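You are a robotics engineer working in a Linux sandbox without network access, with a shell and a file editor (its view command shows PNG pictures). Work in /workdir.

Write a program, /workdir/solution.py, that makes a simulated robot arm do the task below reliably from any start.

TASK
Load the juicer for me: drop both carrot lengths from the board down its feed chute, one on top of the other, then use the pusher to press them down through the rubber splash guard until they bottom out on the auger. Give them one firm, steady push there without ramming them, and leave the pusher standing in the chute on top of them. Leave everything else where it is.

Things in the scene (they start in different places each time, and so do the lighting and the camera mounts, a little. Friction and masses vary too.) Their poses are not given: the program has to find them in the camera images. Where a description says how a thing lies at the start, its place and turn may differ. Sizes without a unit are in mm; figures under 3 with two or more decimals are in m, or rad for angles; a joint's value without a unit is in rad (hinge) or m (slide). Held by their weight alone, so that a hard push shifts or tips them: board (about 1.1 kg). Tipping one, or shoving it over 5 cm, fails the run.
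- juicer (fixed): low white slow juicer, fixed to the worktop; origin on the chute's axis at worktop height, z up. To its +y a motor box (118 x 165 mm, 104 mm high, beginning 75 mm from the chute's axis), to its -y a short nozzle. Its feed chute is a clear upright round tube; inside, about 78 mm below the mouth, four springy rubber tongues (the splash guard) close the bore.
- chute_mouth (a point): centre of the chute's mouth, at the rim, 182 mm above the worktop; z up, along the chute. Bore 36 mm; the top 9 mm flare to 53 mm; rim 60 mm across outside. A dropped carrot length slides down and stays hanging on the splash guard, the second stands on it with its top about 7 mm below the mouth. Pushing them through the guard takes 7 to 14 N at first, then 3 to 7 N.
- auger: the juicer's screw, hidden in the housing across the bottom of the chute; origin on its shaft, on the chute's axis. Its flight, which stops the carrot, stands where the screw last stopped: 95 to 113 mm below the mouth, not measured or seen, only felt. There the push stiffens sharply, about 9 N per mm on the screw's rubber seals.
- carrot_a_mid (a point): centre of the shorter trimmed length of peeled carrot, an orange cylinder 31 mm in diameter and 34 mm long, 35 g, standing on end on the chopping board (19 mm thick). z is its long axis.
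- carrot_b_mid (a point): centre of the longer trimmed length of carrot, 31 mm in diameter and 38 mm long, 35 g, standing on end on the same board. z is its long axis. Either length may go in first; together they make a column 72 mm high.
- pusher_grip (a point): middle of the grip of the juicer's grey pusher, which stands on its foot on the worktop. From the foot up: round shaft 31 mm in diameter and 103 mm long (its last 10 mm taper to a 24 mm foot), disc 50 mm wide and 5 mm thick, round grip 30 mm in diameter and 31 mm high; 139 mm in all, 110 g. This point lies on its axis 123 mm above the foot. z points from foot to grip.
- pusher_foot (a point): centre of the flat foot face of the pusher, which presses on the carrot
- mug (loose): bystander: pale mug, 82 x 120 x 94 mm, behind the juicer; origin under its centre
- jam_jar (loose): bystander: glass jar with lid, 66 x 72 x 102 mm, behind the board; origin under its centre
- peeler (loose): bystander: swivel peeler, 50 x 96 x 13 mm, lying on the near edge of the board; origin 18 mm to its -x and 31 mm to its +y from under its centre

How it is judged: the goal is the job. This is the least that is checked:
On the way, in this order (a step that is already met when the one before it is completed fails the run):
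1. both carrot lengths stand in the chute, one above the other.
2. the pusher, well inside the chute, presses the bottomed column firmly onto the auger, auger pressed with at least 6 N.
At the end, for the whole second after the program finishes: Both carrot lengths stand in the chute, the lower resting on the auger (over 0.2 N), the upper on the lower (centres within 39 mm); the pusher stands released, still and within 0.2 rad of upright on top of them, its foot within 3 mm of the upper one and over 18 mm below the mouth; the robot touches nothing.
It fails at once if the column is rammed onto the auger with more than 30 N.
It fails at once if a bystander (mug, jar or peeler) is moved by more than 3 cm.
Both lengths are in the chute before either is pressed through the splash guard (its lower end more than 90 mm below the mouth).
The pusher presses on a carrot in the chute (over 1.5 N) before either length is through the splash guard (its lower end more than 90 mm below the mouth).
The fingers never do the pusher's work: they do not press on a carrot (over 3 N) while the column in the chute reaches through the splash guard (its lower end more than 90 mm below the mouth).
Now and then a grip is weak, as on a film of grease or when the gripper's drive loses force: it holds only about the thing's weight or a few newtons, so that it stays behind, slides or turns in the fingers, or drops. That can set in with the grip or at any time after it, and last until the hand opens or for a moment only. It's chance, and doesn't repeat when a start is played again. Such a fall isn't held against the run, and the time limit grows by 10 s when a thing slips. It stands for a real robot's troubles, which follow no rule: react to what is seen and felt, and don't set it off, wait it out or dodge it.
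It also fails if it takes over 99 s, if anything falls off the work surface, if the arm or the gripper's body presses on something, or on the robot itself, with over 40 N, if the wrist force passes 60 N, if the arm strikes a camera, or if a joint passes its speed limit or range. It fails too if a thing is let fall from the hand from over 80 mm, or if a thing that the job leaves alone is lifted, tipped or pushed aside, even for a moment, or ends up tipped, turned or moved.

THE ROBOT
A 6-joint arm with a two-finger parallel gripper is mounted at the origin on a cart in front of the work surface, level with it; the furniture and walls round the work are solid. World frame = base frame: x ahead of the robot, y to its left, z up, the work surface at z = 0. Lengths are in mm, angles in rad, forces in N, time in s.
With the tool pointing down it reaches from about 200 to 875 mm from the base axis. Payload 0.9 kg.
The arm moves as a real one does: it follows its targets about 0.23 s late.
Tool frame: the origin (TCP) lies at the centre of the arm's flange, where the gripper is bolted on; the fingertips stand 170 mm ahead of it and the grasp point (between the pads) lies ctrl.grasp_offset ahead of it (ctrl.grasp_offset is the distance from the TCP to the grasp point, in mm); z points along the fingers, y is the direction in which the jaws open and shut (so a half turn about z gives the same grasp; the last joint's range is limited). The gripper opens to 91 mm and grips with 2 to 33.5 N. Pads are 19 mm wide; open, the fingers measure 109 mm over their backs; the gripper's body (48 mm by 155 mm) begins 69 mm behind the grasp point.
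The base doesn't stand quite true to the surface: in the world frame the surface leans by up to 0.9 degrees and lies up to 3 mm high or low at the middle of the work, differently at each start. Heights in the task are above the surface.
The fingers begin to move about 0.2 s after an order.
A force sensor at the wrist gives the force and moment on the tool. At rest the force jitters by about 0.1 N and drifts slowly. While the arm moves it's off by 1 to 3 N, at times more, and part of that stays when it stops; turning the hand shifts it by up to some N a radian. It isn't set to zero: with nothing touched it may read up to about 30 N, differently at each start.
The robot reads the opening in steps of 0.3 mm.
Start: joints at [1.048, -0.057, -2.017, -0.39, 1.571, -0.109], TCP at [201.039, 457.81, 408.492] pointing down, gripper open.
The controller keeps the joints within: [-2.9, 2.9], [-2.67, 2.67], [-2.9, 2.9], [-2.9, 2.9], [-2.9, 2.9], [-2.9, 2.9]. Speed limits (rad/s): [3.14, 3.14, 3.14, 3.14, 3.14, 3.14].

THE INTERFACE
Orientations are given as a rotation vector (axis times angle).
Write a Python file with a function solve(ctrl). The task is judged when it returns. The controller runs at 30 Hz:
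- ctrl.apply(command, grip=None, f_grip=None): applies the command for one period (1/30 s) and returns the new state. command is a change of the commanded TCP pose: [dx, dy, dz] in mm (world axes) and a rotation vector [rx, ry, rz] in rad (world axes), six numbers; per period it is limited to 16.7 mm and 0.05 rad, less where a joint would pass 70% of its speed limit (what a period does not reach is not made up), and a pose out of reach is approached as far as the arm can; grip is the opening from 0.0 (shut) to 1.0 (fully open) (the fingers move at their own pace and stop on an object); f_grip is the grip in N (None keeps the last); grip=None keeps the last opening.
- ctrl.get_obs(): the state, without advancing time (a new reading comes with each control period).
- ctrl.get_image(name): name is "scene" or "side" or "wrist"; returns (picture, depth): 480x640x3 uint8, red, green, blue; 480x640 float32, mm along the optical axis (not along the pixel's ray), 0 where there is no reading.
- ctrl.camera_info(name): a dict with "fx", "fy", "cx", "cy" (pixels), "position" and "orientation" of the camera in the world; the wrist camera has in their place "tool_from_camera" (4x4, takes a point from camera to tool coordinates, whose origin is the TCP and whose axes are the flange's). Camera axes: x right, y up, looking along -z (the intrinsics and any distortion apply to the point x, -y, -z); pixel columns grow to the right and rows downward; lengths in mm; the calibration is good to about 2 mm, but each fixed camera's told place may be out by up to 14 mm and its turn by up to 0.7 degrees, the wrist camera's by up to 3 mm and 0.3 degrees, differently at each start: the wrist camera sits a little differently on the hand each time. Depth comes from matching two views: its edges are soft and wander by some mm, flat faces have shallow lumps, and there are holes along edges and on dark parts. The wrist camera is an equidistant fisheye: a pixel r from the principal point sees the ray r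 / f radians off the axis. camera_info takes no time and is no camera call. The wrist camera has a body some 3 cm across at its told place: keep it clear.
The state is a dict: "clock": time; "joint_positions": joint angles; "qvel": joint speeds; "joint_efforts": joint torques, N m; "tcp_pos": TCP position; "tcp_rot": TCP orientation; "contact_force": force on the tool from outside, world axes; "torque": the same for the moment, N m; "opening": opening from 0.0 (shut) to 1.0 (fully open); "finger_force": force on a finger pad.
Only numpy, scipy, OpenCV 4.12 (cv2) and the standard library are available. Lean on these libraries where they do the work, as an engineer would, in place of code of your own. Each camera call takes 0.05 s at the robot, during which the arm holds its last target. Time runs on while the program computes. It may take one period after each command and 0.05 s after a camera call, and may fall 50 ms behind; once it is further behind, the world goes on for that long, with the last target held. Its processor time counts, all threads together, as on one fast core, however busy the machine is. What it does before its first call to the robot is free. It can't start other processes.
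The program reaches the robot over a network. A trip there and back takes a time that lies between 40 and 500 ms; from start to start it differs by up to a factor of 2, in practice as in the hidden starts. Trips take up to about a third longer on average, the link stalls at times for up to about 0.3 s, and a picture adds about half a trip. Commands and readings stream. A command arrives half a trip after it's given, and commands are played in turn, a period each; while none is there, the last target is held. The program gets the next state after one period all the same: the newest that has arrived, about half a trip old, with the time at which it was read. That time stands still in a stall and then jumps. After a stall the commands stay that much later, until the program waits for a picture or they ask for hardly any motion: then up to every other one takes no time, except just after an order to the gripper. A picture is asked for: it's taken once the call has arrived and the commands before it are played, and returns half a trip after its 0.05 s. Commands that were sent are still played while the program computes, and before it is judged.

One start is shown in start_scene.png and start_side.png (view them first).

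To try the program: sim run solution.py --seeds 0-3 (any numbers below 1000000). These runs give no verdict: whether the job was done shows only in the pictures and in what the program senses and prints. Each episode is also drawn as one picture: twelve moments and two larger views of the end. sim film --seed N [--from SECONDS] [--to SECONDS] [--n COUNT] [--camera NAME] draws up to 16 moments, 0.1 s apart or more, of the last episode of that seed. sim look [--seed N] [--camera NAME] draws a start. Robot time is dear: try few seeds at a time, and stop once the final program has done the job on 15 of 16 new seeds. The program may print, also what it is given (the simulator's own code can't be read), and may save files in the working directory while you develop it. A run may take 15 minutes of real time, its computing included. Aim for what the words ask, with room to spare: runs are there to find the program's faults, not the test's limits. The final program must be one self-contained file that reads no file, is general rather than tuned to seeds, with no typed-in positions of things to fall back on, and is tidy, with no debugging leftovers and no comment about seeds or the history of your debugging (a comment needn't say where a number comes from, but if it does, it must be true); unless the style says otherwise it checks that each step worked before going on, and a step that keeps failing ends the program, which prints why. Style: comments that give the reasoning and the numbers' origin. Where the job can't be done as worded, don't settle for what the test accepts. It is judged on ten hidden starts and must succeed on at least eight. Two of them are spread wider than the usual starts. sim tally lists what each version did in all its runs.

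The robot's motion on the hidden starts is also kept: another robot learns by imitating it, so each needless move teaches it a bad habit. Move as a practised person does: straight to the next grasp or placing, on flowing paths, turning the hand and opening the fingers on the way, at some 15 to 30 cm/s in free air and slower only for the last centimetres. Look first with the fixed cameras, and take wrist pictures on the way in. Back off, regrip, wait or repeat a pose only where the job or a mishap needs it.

View /workdir/start_scene.png

View /workdir/start_side.png

```bash
cd /workdir; ls -la; sim --help; sim run --help; sim look --help; sim film --help; nproc; python3 -V
```

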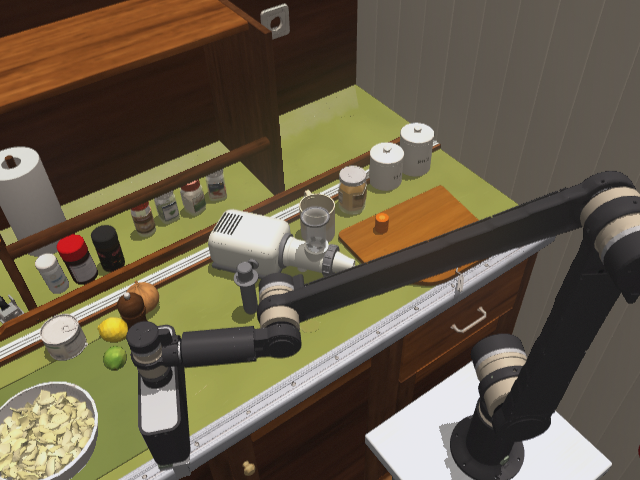

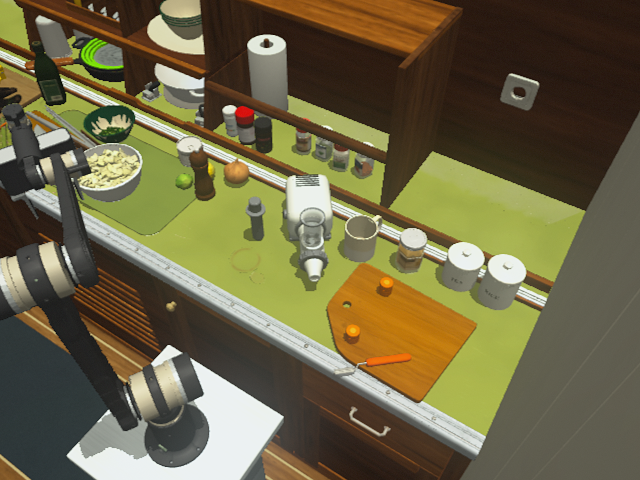

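```text
total 868
drwxr-xr-x  3 agent agent   4096 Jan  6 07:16 .
drwxr-xr-x 23 root  root    4096 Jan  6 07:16 ..
drwxr-xr-x  2 agent agent   4096 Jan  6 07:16 pics
-rw-r--r--  1 agent agent 399985 Jan  1  1970 start_scene.png
-rw-r--r--  1 agent agent 471221 Jan  1  1970 start_side.png
usage: sim [-h] {run,look,film,tally} ...

positional arguments:
  {run,look,film,tally}

options:
  -h, --help            show this help message and exit
usage: sim run [-h] [--seeds SEEDS] [--film] program

positional arguments:
  program

options:
  -h, --help     show this help message and exit
  --seeds SEEDS
  --film
usage: sim look [-h] [--seed SEED] [--camera CAMERA]

options:
  -h, --help       show this help message and exit
  --seed SEED
  --camera CAMERA
usage: sim film [-h] [--seed SEED] [--from START] [--to STOP] [--n N]
                [--camera CAMERA]

options:
  -h, --help       show this help message and exit
  --seed SEED
  --from START
  --to STOP
  --n N
  --camera CAMERA
4
Python 3.13.15
```

```bash
cd /workdir; for s in 1 2 3; do sim look --seed $s; done; sim look --seed 1 --camera wrist; ls pics
mkdir -p data
cat > probe.py <<'E'
import numpy as np, pickle, time, os
def solve(ctrl):
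    d={}
    d['obs']=ctrl.get_obs()
    print(d['obs'], ctrl.grasp_offset, [a for a in dir(ctrl) if not a.startswith('_')])
    for n in ['scene','side','wrist']:
        d[n]=ctrl.get_image(n); d[n+'_info']=ctrl.camera_info(n); print(n,d[n+'_info'], ctrl.get_obs()['clock'])
    pickle.dump(d,open('/workdir/data/p_%d.pkl'%int(time.time()*1000),'wb'))
E
time sim run probe.py --seeds 0-7; ls data
```

```text
picture: /workdir/pics/look_1.png
picture: /workdir/pics/look_2.png
picture: /workdir/pics/look_3.png
picture: /workdir/pics/look_4.png
look_1.png
look_2.png
look_3.png
look_4.png
seed 0: ran (2.34 s)
  peaks (forces smoothed over 0.04 s; joint_speed as a share of its limit): {'wrist_N': 0.01, 'joint_speed': 0.0}
  printed:
    {'clock': 0.0, 'joint_positions': array([ 1.04911202, -0.05489148, -2.01744119, -0.3868307 ,  1.57368954,
           -0.10921758]), 'qvel': array([ 3.66403327e-04, -1.21917262e-04, -6.54931538e-04, -6.82656384e-04,
           -1.13207880e-03, -3.21277378e-06]), 'joint_efforts': array([ 1.53137733e-03, -8.40174192e+00,  1.03638240e+01, -2.01072411e+00,
           -1.90268832e-02,  1.36942544e-02]), 'tcp_pos': array([200.46768269, 458.40640836, 406.96182882]), 'tcp_rot': array([-2.62896415, -1.71926451,  0.00895124]), 'contact_force': array([ 2.58523581,  4.74126146, -7.92709635]), 'torque': array([ 0.11383319, -0.14860553, -0.05097106]), 'finger_force': 0.0, 'opening': 1.0010967317394164} 158.5 ['MotionError', 'apply', 'camera_info', 'get_image', 'get_obs', 'grasp_offset']
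    scene {'fx': 637.3395795285988, 'fy': 637.3395795285988, 'cx': 324.4965032163588, 'cy': 239.29081063483082, 'position': array([-278.14258358,  489.69960259, 1089.68585307]), 'orientation': array([ 0.45368578, -0.82203684, -2.08569767])} 0.2417
    side {'fx': 558.8579875096456, 'fy': 558.8579875096456, 'cx': 318.979636750746, 'cy': 241.74103134610343, 'position': array([-228.61921088, -493.38896208, 1111.83613717]), 'orientation': array([ 0.66584412, -0.34668569, -1.00190404])} 0.575
    wrist {'fx': 371.64829954431775, 'fy': 371.64829954431775, 'cx': 312.8541428454053, 'cy': 245.5386396795096, 'tool_from_camera': array([[-3.31168417e-05,  9.59302489e-01,  2.82380478e-01,
             7.62257345e+01],
           [ 9.99999999e-01,  3.64757822e-05, -6.63808985e-06,
             9.66852244e+00],
           [-1.66679849e-05,  2.82380478e-01, -9.59302489e-01,
             2.01181934e+01],
           [ 0.00000000e+00,  0.00000000e+00,  0.00000000e+00,
             1.00000000e+00]])} 0.95
seed 1: ran (2.04 s)
  peaks (forces smoothed over 0.04 s; joint_speed as a share of its limit): {'wrist_N': 0.01, 'joint_speed': 0.0}
  printed:
    {'clock': 0.0, 'joint_positions': array([ 1.04912933, -0.054894  , -2.01744353, -0.38683049,  1.57392256,
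           -0.10936983]), 'qvel': array([3.23648834e-05, 1.99034598e-04, 1.04722870e-04, 5.08668881e-04,
           1.08750206e-03, 5.82540500e-04]), 'joint_efforts': array([-0.07186586, -8.3107442 , 10.43874488, -2.0148264 , -0.01823632,
            0.03186066]), 'tcp_pos': array([200.44940894, 458.41468568, 406.96186911]), 'tcp_rot': array([-2.62864429, -1.71937244,  0.00911635]), 'contact_force': array([ 0.64318272, -4.68223133, -2.04848662]), 'torque': array([-0.04293159,  0.02351246, -0.05541793]), 'finger_force': 0.0, 'opening': 1.0010967317394164} 158.5 ['MotionError', 'apply', 'camera_info', 'get_image', 'get_obs', 'grasp_offset']
    scene {'fx': 637.3395795285988, 'fy': 637.3395795285988, 'cx': 324.4965032163588, 'cy': 239.29081063483082, 'position': array([-245.35576026,  520.38816587, 1086.47522619]), 'orientation': array([ 0.44295957, -0.8230388 , -2.0287109 ])} 0.175
    side {'fx': 558.8579875096456, 'fy': 558.8579875096456, 'cx': 318.979636750746, 'cy': 241.74103134610343, 'position': array([-196.91471292, -478.99234926, 1146.22731857]), 'orientation': array([ 0.61598051, -0.33660732, -0.99837869])} 0.425
    wrist {'fx': 371.64829954431775, 'fy': 371.64829954431775, 'cx': 312.8541428454053, 'cy': 245.5386396795096, 'tool_from_camera': array([[-3.31168417e-05,  9.59302489e-01,  2.82380478e-01,
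             7.62257313e+01],
           [ 9.99999999e-01,  3.64757822e-05, -6.63808985e-06,
             9.66828506e+00],
           [-1.66679849e-05,  2.82380478e-01, -9.59302489e-01,
             2.01189438e+01],
           [ 0.00000000e+00,  0.00000000e+00,  0.00000000e+00,
             1.00000000e+00]])} 0.6667
seed 2: ran (2.36 s)
  peaks (forces smoothed over 0.04 s; joint_speed as a share of its limit): {'wrist_N': 0.01, 'joint_speed': 0.0}
  printed:
    {'clock': 0.0, 'joint_positions': array([ 1.04825983, -0.05488902, -2.01744214, -0.38684636,  1.57363042,
           -0.10923503]), 'qvel': array([-3.60285012e-04, -4.36093463e-04,  6.70565050e-04,  1.34642189e-05,
            1.46021393e-05, -6.40712553e-04]), 'joint_efforts': array([ 2.04012419e-02, -8.50810328e+00,  1.03495337e+01, -2.00933706e+00,
           -6.48892625e-03, -2.46255965e-02]), 'tcp_pos': array([200.8612956 , 458.23489786, 406.96250897]), 'tcp_rot': array([-2.62971891, -1.71819186,  0.00889197]), 'contact_force': array([-0.19532588, -1.65082451, -6.84599849]), 'torque': array([ 0.06392224,  0.09135038, -0.02277928]), 'finger_force': 0.0, 'opening': 1.0010967317394164} 158.5 ['MotionError', 'apply', 'camera_info', 'get_image', 'get_obs', 'grasp_offset']
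    scene {'fx': 637.3395795285988, 'fy': 637.3395795285988, 'cx': 324.4965032163588, 'cy': 239.29081063483082, 'position': array([-288.52143257,  493.6374932 , 1085.85833705]), 'orientation': array([ 0.45430091, -0.81852324, -2.04357961])} 0.2833
    side {'fx': 558.8579875096456, 'fy': 558.8579875096456, 'cx': 318.979636750746, 'cy': 241.74103134610343, 'position': array([-206.79254788, -491.81315891, 1126.18388747]), 'orientation': array([ 0.68425563, -0.35133274, -0.96889241])} 0.625
    wrist {'fx': 371.64829954431775, 'fy': 371.64829954431775, 'cx': 312.8541428454053, 'cy': 245.5386396795096, 'tool_from_camera': array([[-3.31168417e-05,  9.59302489e-01,  2.82380478e-01,
             7.62264974e+01],
           [ 9.99999999e-01,  3.64757822e-05, -6.63808985e-06,
             9.66803159e+00],
           [-1.66679849e-05,  2.82380478e-01, -9.59302489e-01,
             2.01198223e+01],
           [ 0.00000000e+00,  0.00000000e+00,  0.00000000e+00,
             1.00000000e+00]])} 0.9333
seed 3: ran (1.97 s)
  peaks (forces smoothed over 0.04 s; joint_speed as a share of its limit): {'wrist_N': 0.01, 'joint_speed': 0.0}
  printed:
    {'clock': 0.0, 'joint_positions': array([ 1.04645271, -0.05489353, -2.01744361, -0.38682979,  1.56780821,
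           -0.10886939]), 'qvel': array([-0.00032553,  0.000417  ,  0.0008531 ,  0.00043694, -0.00052216,
           -0.00011964]), 'joint_efforts': array([ 1.23624566e-01, -8.56103230e+00,  1.03376604e+01, -1.97102585e+00,
            4.04888362e-02, -4.87939026e-03]), 'tcp_pos': array([201.93379572, 457.72729583, 406.96146352]), 'tcp_rot': array([ 2.62773836,  1.7128541 , -0.004772  ]), 'contact_force': array([2.28723   , 0.10258111, 0.43192527]), 'torque': array([-0.00166505, -0.03043871, -0.01028739]), 'finger_force': 0.0, 'opening': 1.0010967317394164} 158.5 ['MotionError', 'apply', 'camera_info', 'get_image', 'get_obs', 'grasp_offset']
    scene {'fx': 637.3395795285988, 'fy': 637.3395795285988, 'cx': 324.4965032163588, 'cy': 239.29081063483082, 'position': array([-289.61014072,  513.73435671, 1076.10250651]), 'orientation': array([ 0.45252032, -0.840943  , -2.00261253])} 0.1667
    side {'fx': 558.8579875096456, 'fy': 558.8579875096456, 'cx': 318.979636750746, 'cy': 241.74103134610343, 'position': array([-246.20375582, -483.79254352, 1116.07113926]), 'orientation': array([ 0.6534621 , -0.38820232, -0.92690985])} 0.4
    wrist {'fx': 371.64829954431775, 'fy': 371.64829954431775, 'cx': 312.8541428454053, 'cy': 245.5386396795096, 'tool_from_camera': array([[-3.31168417e-05,  9.59302489e-01,  2.82380478e-01,
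             7.62260718e+01],
           [ 9.99999999e-01,  3.64757822e-05, -6.63808985e-06,
             9.66838514e+00],
           [-1.66679849e-05,  2.82380478e-01, -9.59302489e-01,
             2.01186677e+01],
           [ 0.00000000e+00,  0.00000000e+00,  0.00000000e+00,
             1.00000000e+00]])} 0.6167
seed 4: ran (2.23 s)
  peaks (forces smoothed over 0.04 s; joint_speed as a share of its limit): {'wrist_N': 0.01, 'joint_speed': 0.0}
  printed:
    {'clock': 0.0, 'joint_positions': array([ 1.0491194 , -0.05489464, -2.01744323, -0.38684167,  1.57383367,
           -0.10927902]), 'qvel': array([-0.00013786,  0.00026849,  0.0005342 ,  0.00011162, -0.00016203,
            0.00011724]), 'joint_efforts': array([-0.0468992 , -8.36893323, 10.41246329, -2.00733665, -0.06833346,
           -0.01871377]), 'tcp_pos': array([200.45796004, 458.41095922, 406.96405066]), 'tcp_rot': array([-2.62879281, -1.71928098,  0.00903641]), 'contact_force': array([-5.81916489, -0.58838565, -1.70176223]), 'torque': array([ 0.00240385,  0.17922113, -0.0582109 ]), 'finger_force': 0.0, 'opening': 1.0010967317394164} 158.5 ['MotionError', 'apply', 'camera_info', 'get_image', 'get_obs', 'grasp_offset']
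    scene {'fx': 637.3395795285988, 'fy': 637.3395795285988, 'cx': 324.4965032163588, 'cy': 239.29081063483082, 'position': array([-258.0703968 ,  529.73142595, 1114.72277255]), 'orientation': array([ 0.41777884, -0.82767382, -2.03698521])} 0.2417
    side {'fx': 558.8579875096456, 'fy': 558.8579875096456, 'cx': 318.979636750746, 'cy': 241.74103134610343, 'position': array([-212.37266698, -478.38909068, 1148.48816324]), 'orientation': array([ 0.63665568, -0.36231705, -0.972975  ])} 0.5583
    wrist {'fx': 371.64829954431775, 'fy': 371.64829954431775, 'cx': 312.8541428454053, 'cy': 245.5386396795096, 'tool_from_camera': array([[-3.31168417e-05,  9.59302489e-01,  2.82380478e-01,
             7.62254167e+01],
           [ 9.99999999e-01,  3.64757822e-05, -6.63808985e-06,
             9.66826316e+00],
           [-1.66679849e-05,  2.82380478e-01, -9.59302489e-01,
             2.01189751e+01],
           [ 0.00000000e+00,  0.00000000e+00,  0.00000000e+00,
             1.00000000e+00]])} 0.85
seed 5: ran (2.4 s)
  peaks (forces smoothed over 0.04 s; joint_speed as a share of its limit): {'wrist_N': 0.01, 'joint_speed': 0.0}
  printed:
    {'clock': 0.0, 'joint_positions': array([ 1.0491164 , -0.05488956, -2.01744268, -0.38683453,  1.57379567,
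           -0.10921749]), 'qvel': array([ 1.00479382e-04,  8.55067426e-04, -1.00102979e-04,  4.25543255e-04,
           -2.13989839e-04, -7.77258846e-05]), 'joint_efforts': array([-0.01302757, -8.60485059, 10.30383865, -1.97912807, -0.07205207,
            0.01594011]), 'tcp_pos': array([200.46132702, 458.41010204, 406.96070215]), 'tcp_rot': array([-2.62888117, -1.71921779,  0.00902587]), 'contact_force': array([ 0.99029183, -5.5422281 , -1.11790382]), 'torque': array([-0.33922158, -0.10842168,  0.22876912]), 'finger_force': 0.0, 'opening': 1.0010967317394164} 158.5 ['MotionError', 'apply', 'camera_info', 'get_image', 'get_obs', 'grasp_offset']
    scene {'fx': 637.3395795285988, 'fy': 637.3395795285988, 'cx': 324.4965032163588, 'cy': 239.29081063483082, 'position': array([-267.40710871,  517.52900341, 1086.80594427]), 'orientation': array([ 0.47060264, -0.84567159, -2.03065602])} 0.4333
    side {'fx': 558.8579875096456, 'fy': 558.8579875096456, 'cx': 318.979636750746, 'cy': 241.74103134610343, 'position': array([-204.23536146, -505.39440759, 1120.51446172]), 'orientation': array([ 0.67358731, -0.3288091 , -0.94942828])} 0.725
    wrist {'fx': 371.64829954431775, 'fy': 371.64829954431775, 'cx': 312.8541428454053, 'cy': 245.5386396795096, 'tool_from_camera': array([[-3.31168417e-05,  9.59302489e-01,  2.82380478e-01,
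             7.62265498e+01],
           [ 9.99999999e-01,  3.64757822e-05, -6.63808985e-06,
             9.66818809e+00],
           [-1.66679849e-05,  2.82380478e-01, -9.59302489e-01,
             2.01193398e+01],
           [ 0.00000000e+00,  0.00000000e+00,  0.00000000e+00,
             1.00000000e+00]])} 1.0167
seed 6: ran (2.22 s)
  peaks (forces smoothed over 0.04 s; joint_speed as a share of its limit): {'wrist_N': 0.01, 'joint_speed': 0.0}
  printed:
    {'clock': 0.0, 'joint_positions': array([ 1.04912488, -0.05709727, -2.01744609, -0.3868476 ,  1.57394877,
           -0.10934308]), 'qvel': array([-0.00044858,  0.00056048,  0.00047046, -0.00086151, -0.00011074,
            0.0003623 ]), 'joint_efforts': array([ -0.08872278, -10.13251508,  10.41159205,  -1.97280626,
            -0.02430173,   0.01531545]), 'tcp_pos': array([200.23063007, 458.03218065, 408.05844071]), 'tcp_rot': array([-2.62781449, -1.71877756,  0.00602743]), 'contact_force': array([-2.38097053,  6.38165774,  0.6915808 ]), 'torque': array([0.16777465, 0.05261815, 0.03833911]), 'finger_force': 0.0, 'opening': 1.0010967317394164} 158.5 ['MotionError', 'apply', 'camera_info', 'get_image', 'get_obs', 'grasp_offset']
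    scene {'fx': 637.3395795285988, 'fy': 637.3395795285988, 'cx': 324.4965032163588, 'cy': 239.29081063483082, 'position': array([-246.91302745,  530.48473708, 1118.76896807]), 'orientation': array([ 0.45045157, -0.83021424, -2.0593824 ])} 0.175
    side {'fx': 558.8579875096456, 'fy': 558.8579875096456, 'cx': 318.979636750746, 'cy': 241.74103134610343, 'position': array([-217.0621712 , -484.63905092, 1152.49115387]), 'orientation': array([ 0.65375666, -0.35172913, -0.94787726])} 0.5333
    wrist {'fx': 371.64829954431775, 'fy': 371.64829954431775, 'cx': 312.8541428454053, 'cy': 245.5386396795096, 'tool_from_camera': array([[-3.31168417e-05,  9.59302489e-01,  2.82380478e-01,
             7.62258037e+01],
           [ 9.99999999e-01,  3.64757822e-05, -6.63808985e-06,
             9.66832284e+00],
           [-1.66679849e-05,  2.82380478e-01, -9.59302489e-01,
             2.01188333e+01],
           [ 0.00000000e+00,  0.00000000e+00,  0.00000000e+00,
             1.00000000e+00]])} 0.8333
seed 7: ran (2.47 s)
  peaks (forces smoothed over 0.04 s; joint_speed as a share of its limit): {'wrist_N': 0.14, 'joint_speed': 0.0}
  printed:
    {'clock': 0.0, 'joint_positions': array([ 1.04648532, -0.05488078, -2.02001743, -0.38685807,  1.57256145,
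           -0.10927121]), 'qvel': array([-2.23666549e-04,  6.75747087e-05,  2.91994551e-04,  3.05139637e-04,
            9.58943045e-04, -2.57649181e-04]), 'joint_efforts': array([ 0.04513588, -8.52128773,  9.30105516, -1.91608859, -0.03331173,
           -0.04756903]), 'tcp_pos': array([201.460955  , 457.40502307, 405.62335291]), 'tcp_rot': array([ 2.62994775,  1.71508221, -0.01173158]), 'contact_force': array([ 1.35543971, -4.46839271,  0.46772368]), 'torque': array([-0.09000542, -0.03172142, -0.00560747]), 'finger_force': 0.0, 'opening': 1.0010967317394164} 158.5 ['MotionError', 'apply', 'camera_info', 'get_image', 'get_obs', 'grasp_offset']
    scene {'fx': 637.3395795285988, 'fy': 637.3395795285988, 'cx': 324.4965032163588, 'cy': 239.29081063483082, 'position': array([-302.05773456,  498.94983738, 1076.52157913]), 'orientation': array([ 0.47984979, -0.85283485, -2.04251143])} 0.2833
    side {'fx': 558.8579875096456, 'fy': 558.8579875096456, 'cx': 318.979636750746, 'cy': 241.74103134610343, 'position': array([-236.8491017 , -512.13760892, 1102.25649928]), 'orientation': array([ 0.67974717, -0.36828455, -0.92463268])} 0.675
    wrist {'fx': 371.64829954431775, 'fy': 371.64829954431775, 'cx': 312.8541428454053, 'cy': 245.5386396795096, 'tool_from_camera': array([[-3.31168417e-05,  9.59302489e-01,  2.82380478e-01,
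             7.62254640e+01],
           [ 9.99999999e-01,  3.64757822e-05, -6.63808985e-06,
             9.66810119e+00],
           [-1.66679849e-05,  2.82380478e-01, -9.59302489e-01,
             2.01194883e+01],
           [ 0.00000000e+00,  0.00000000e+00,  0.00000000e+00,
             1.00000000e+00]])} 1.05
8 run
p_1799219862190.pkl
p_1799219862334.pkl
p_1799219862440.pkl
p_1799219863702.pkl
p_1799219874120.pkl
p_1799219874470.pkl
p_1799219874852.pkl
p_1799219876840.pkl

real	0m26.483s
user	0m0.031s
sys	0m0.008s
```

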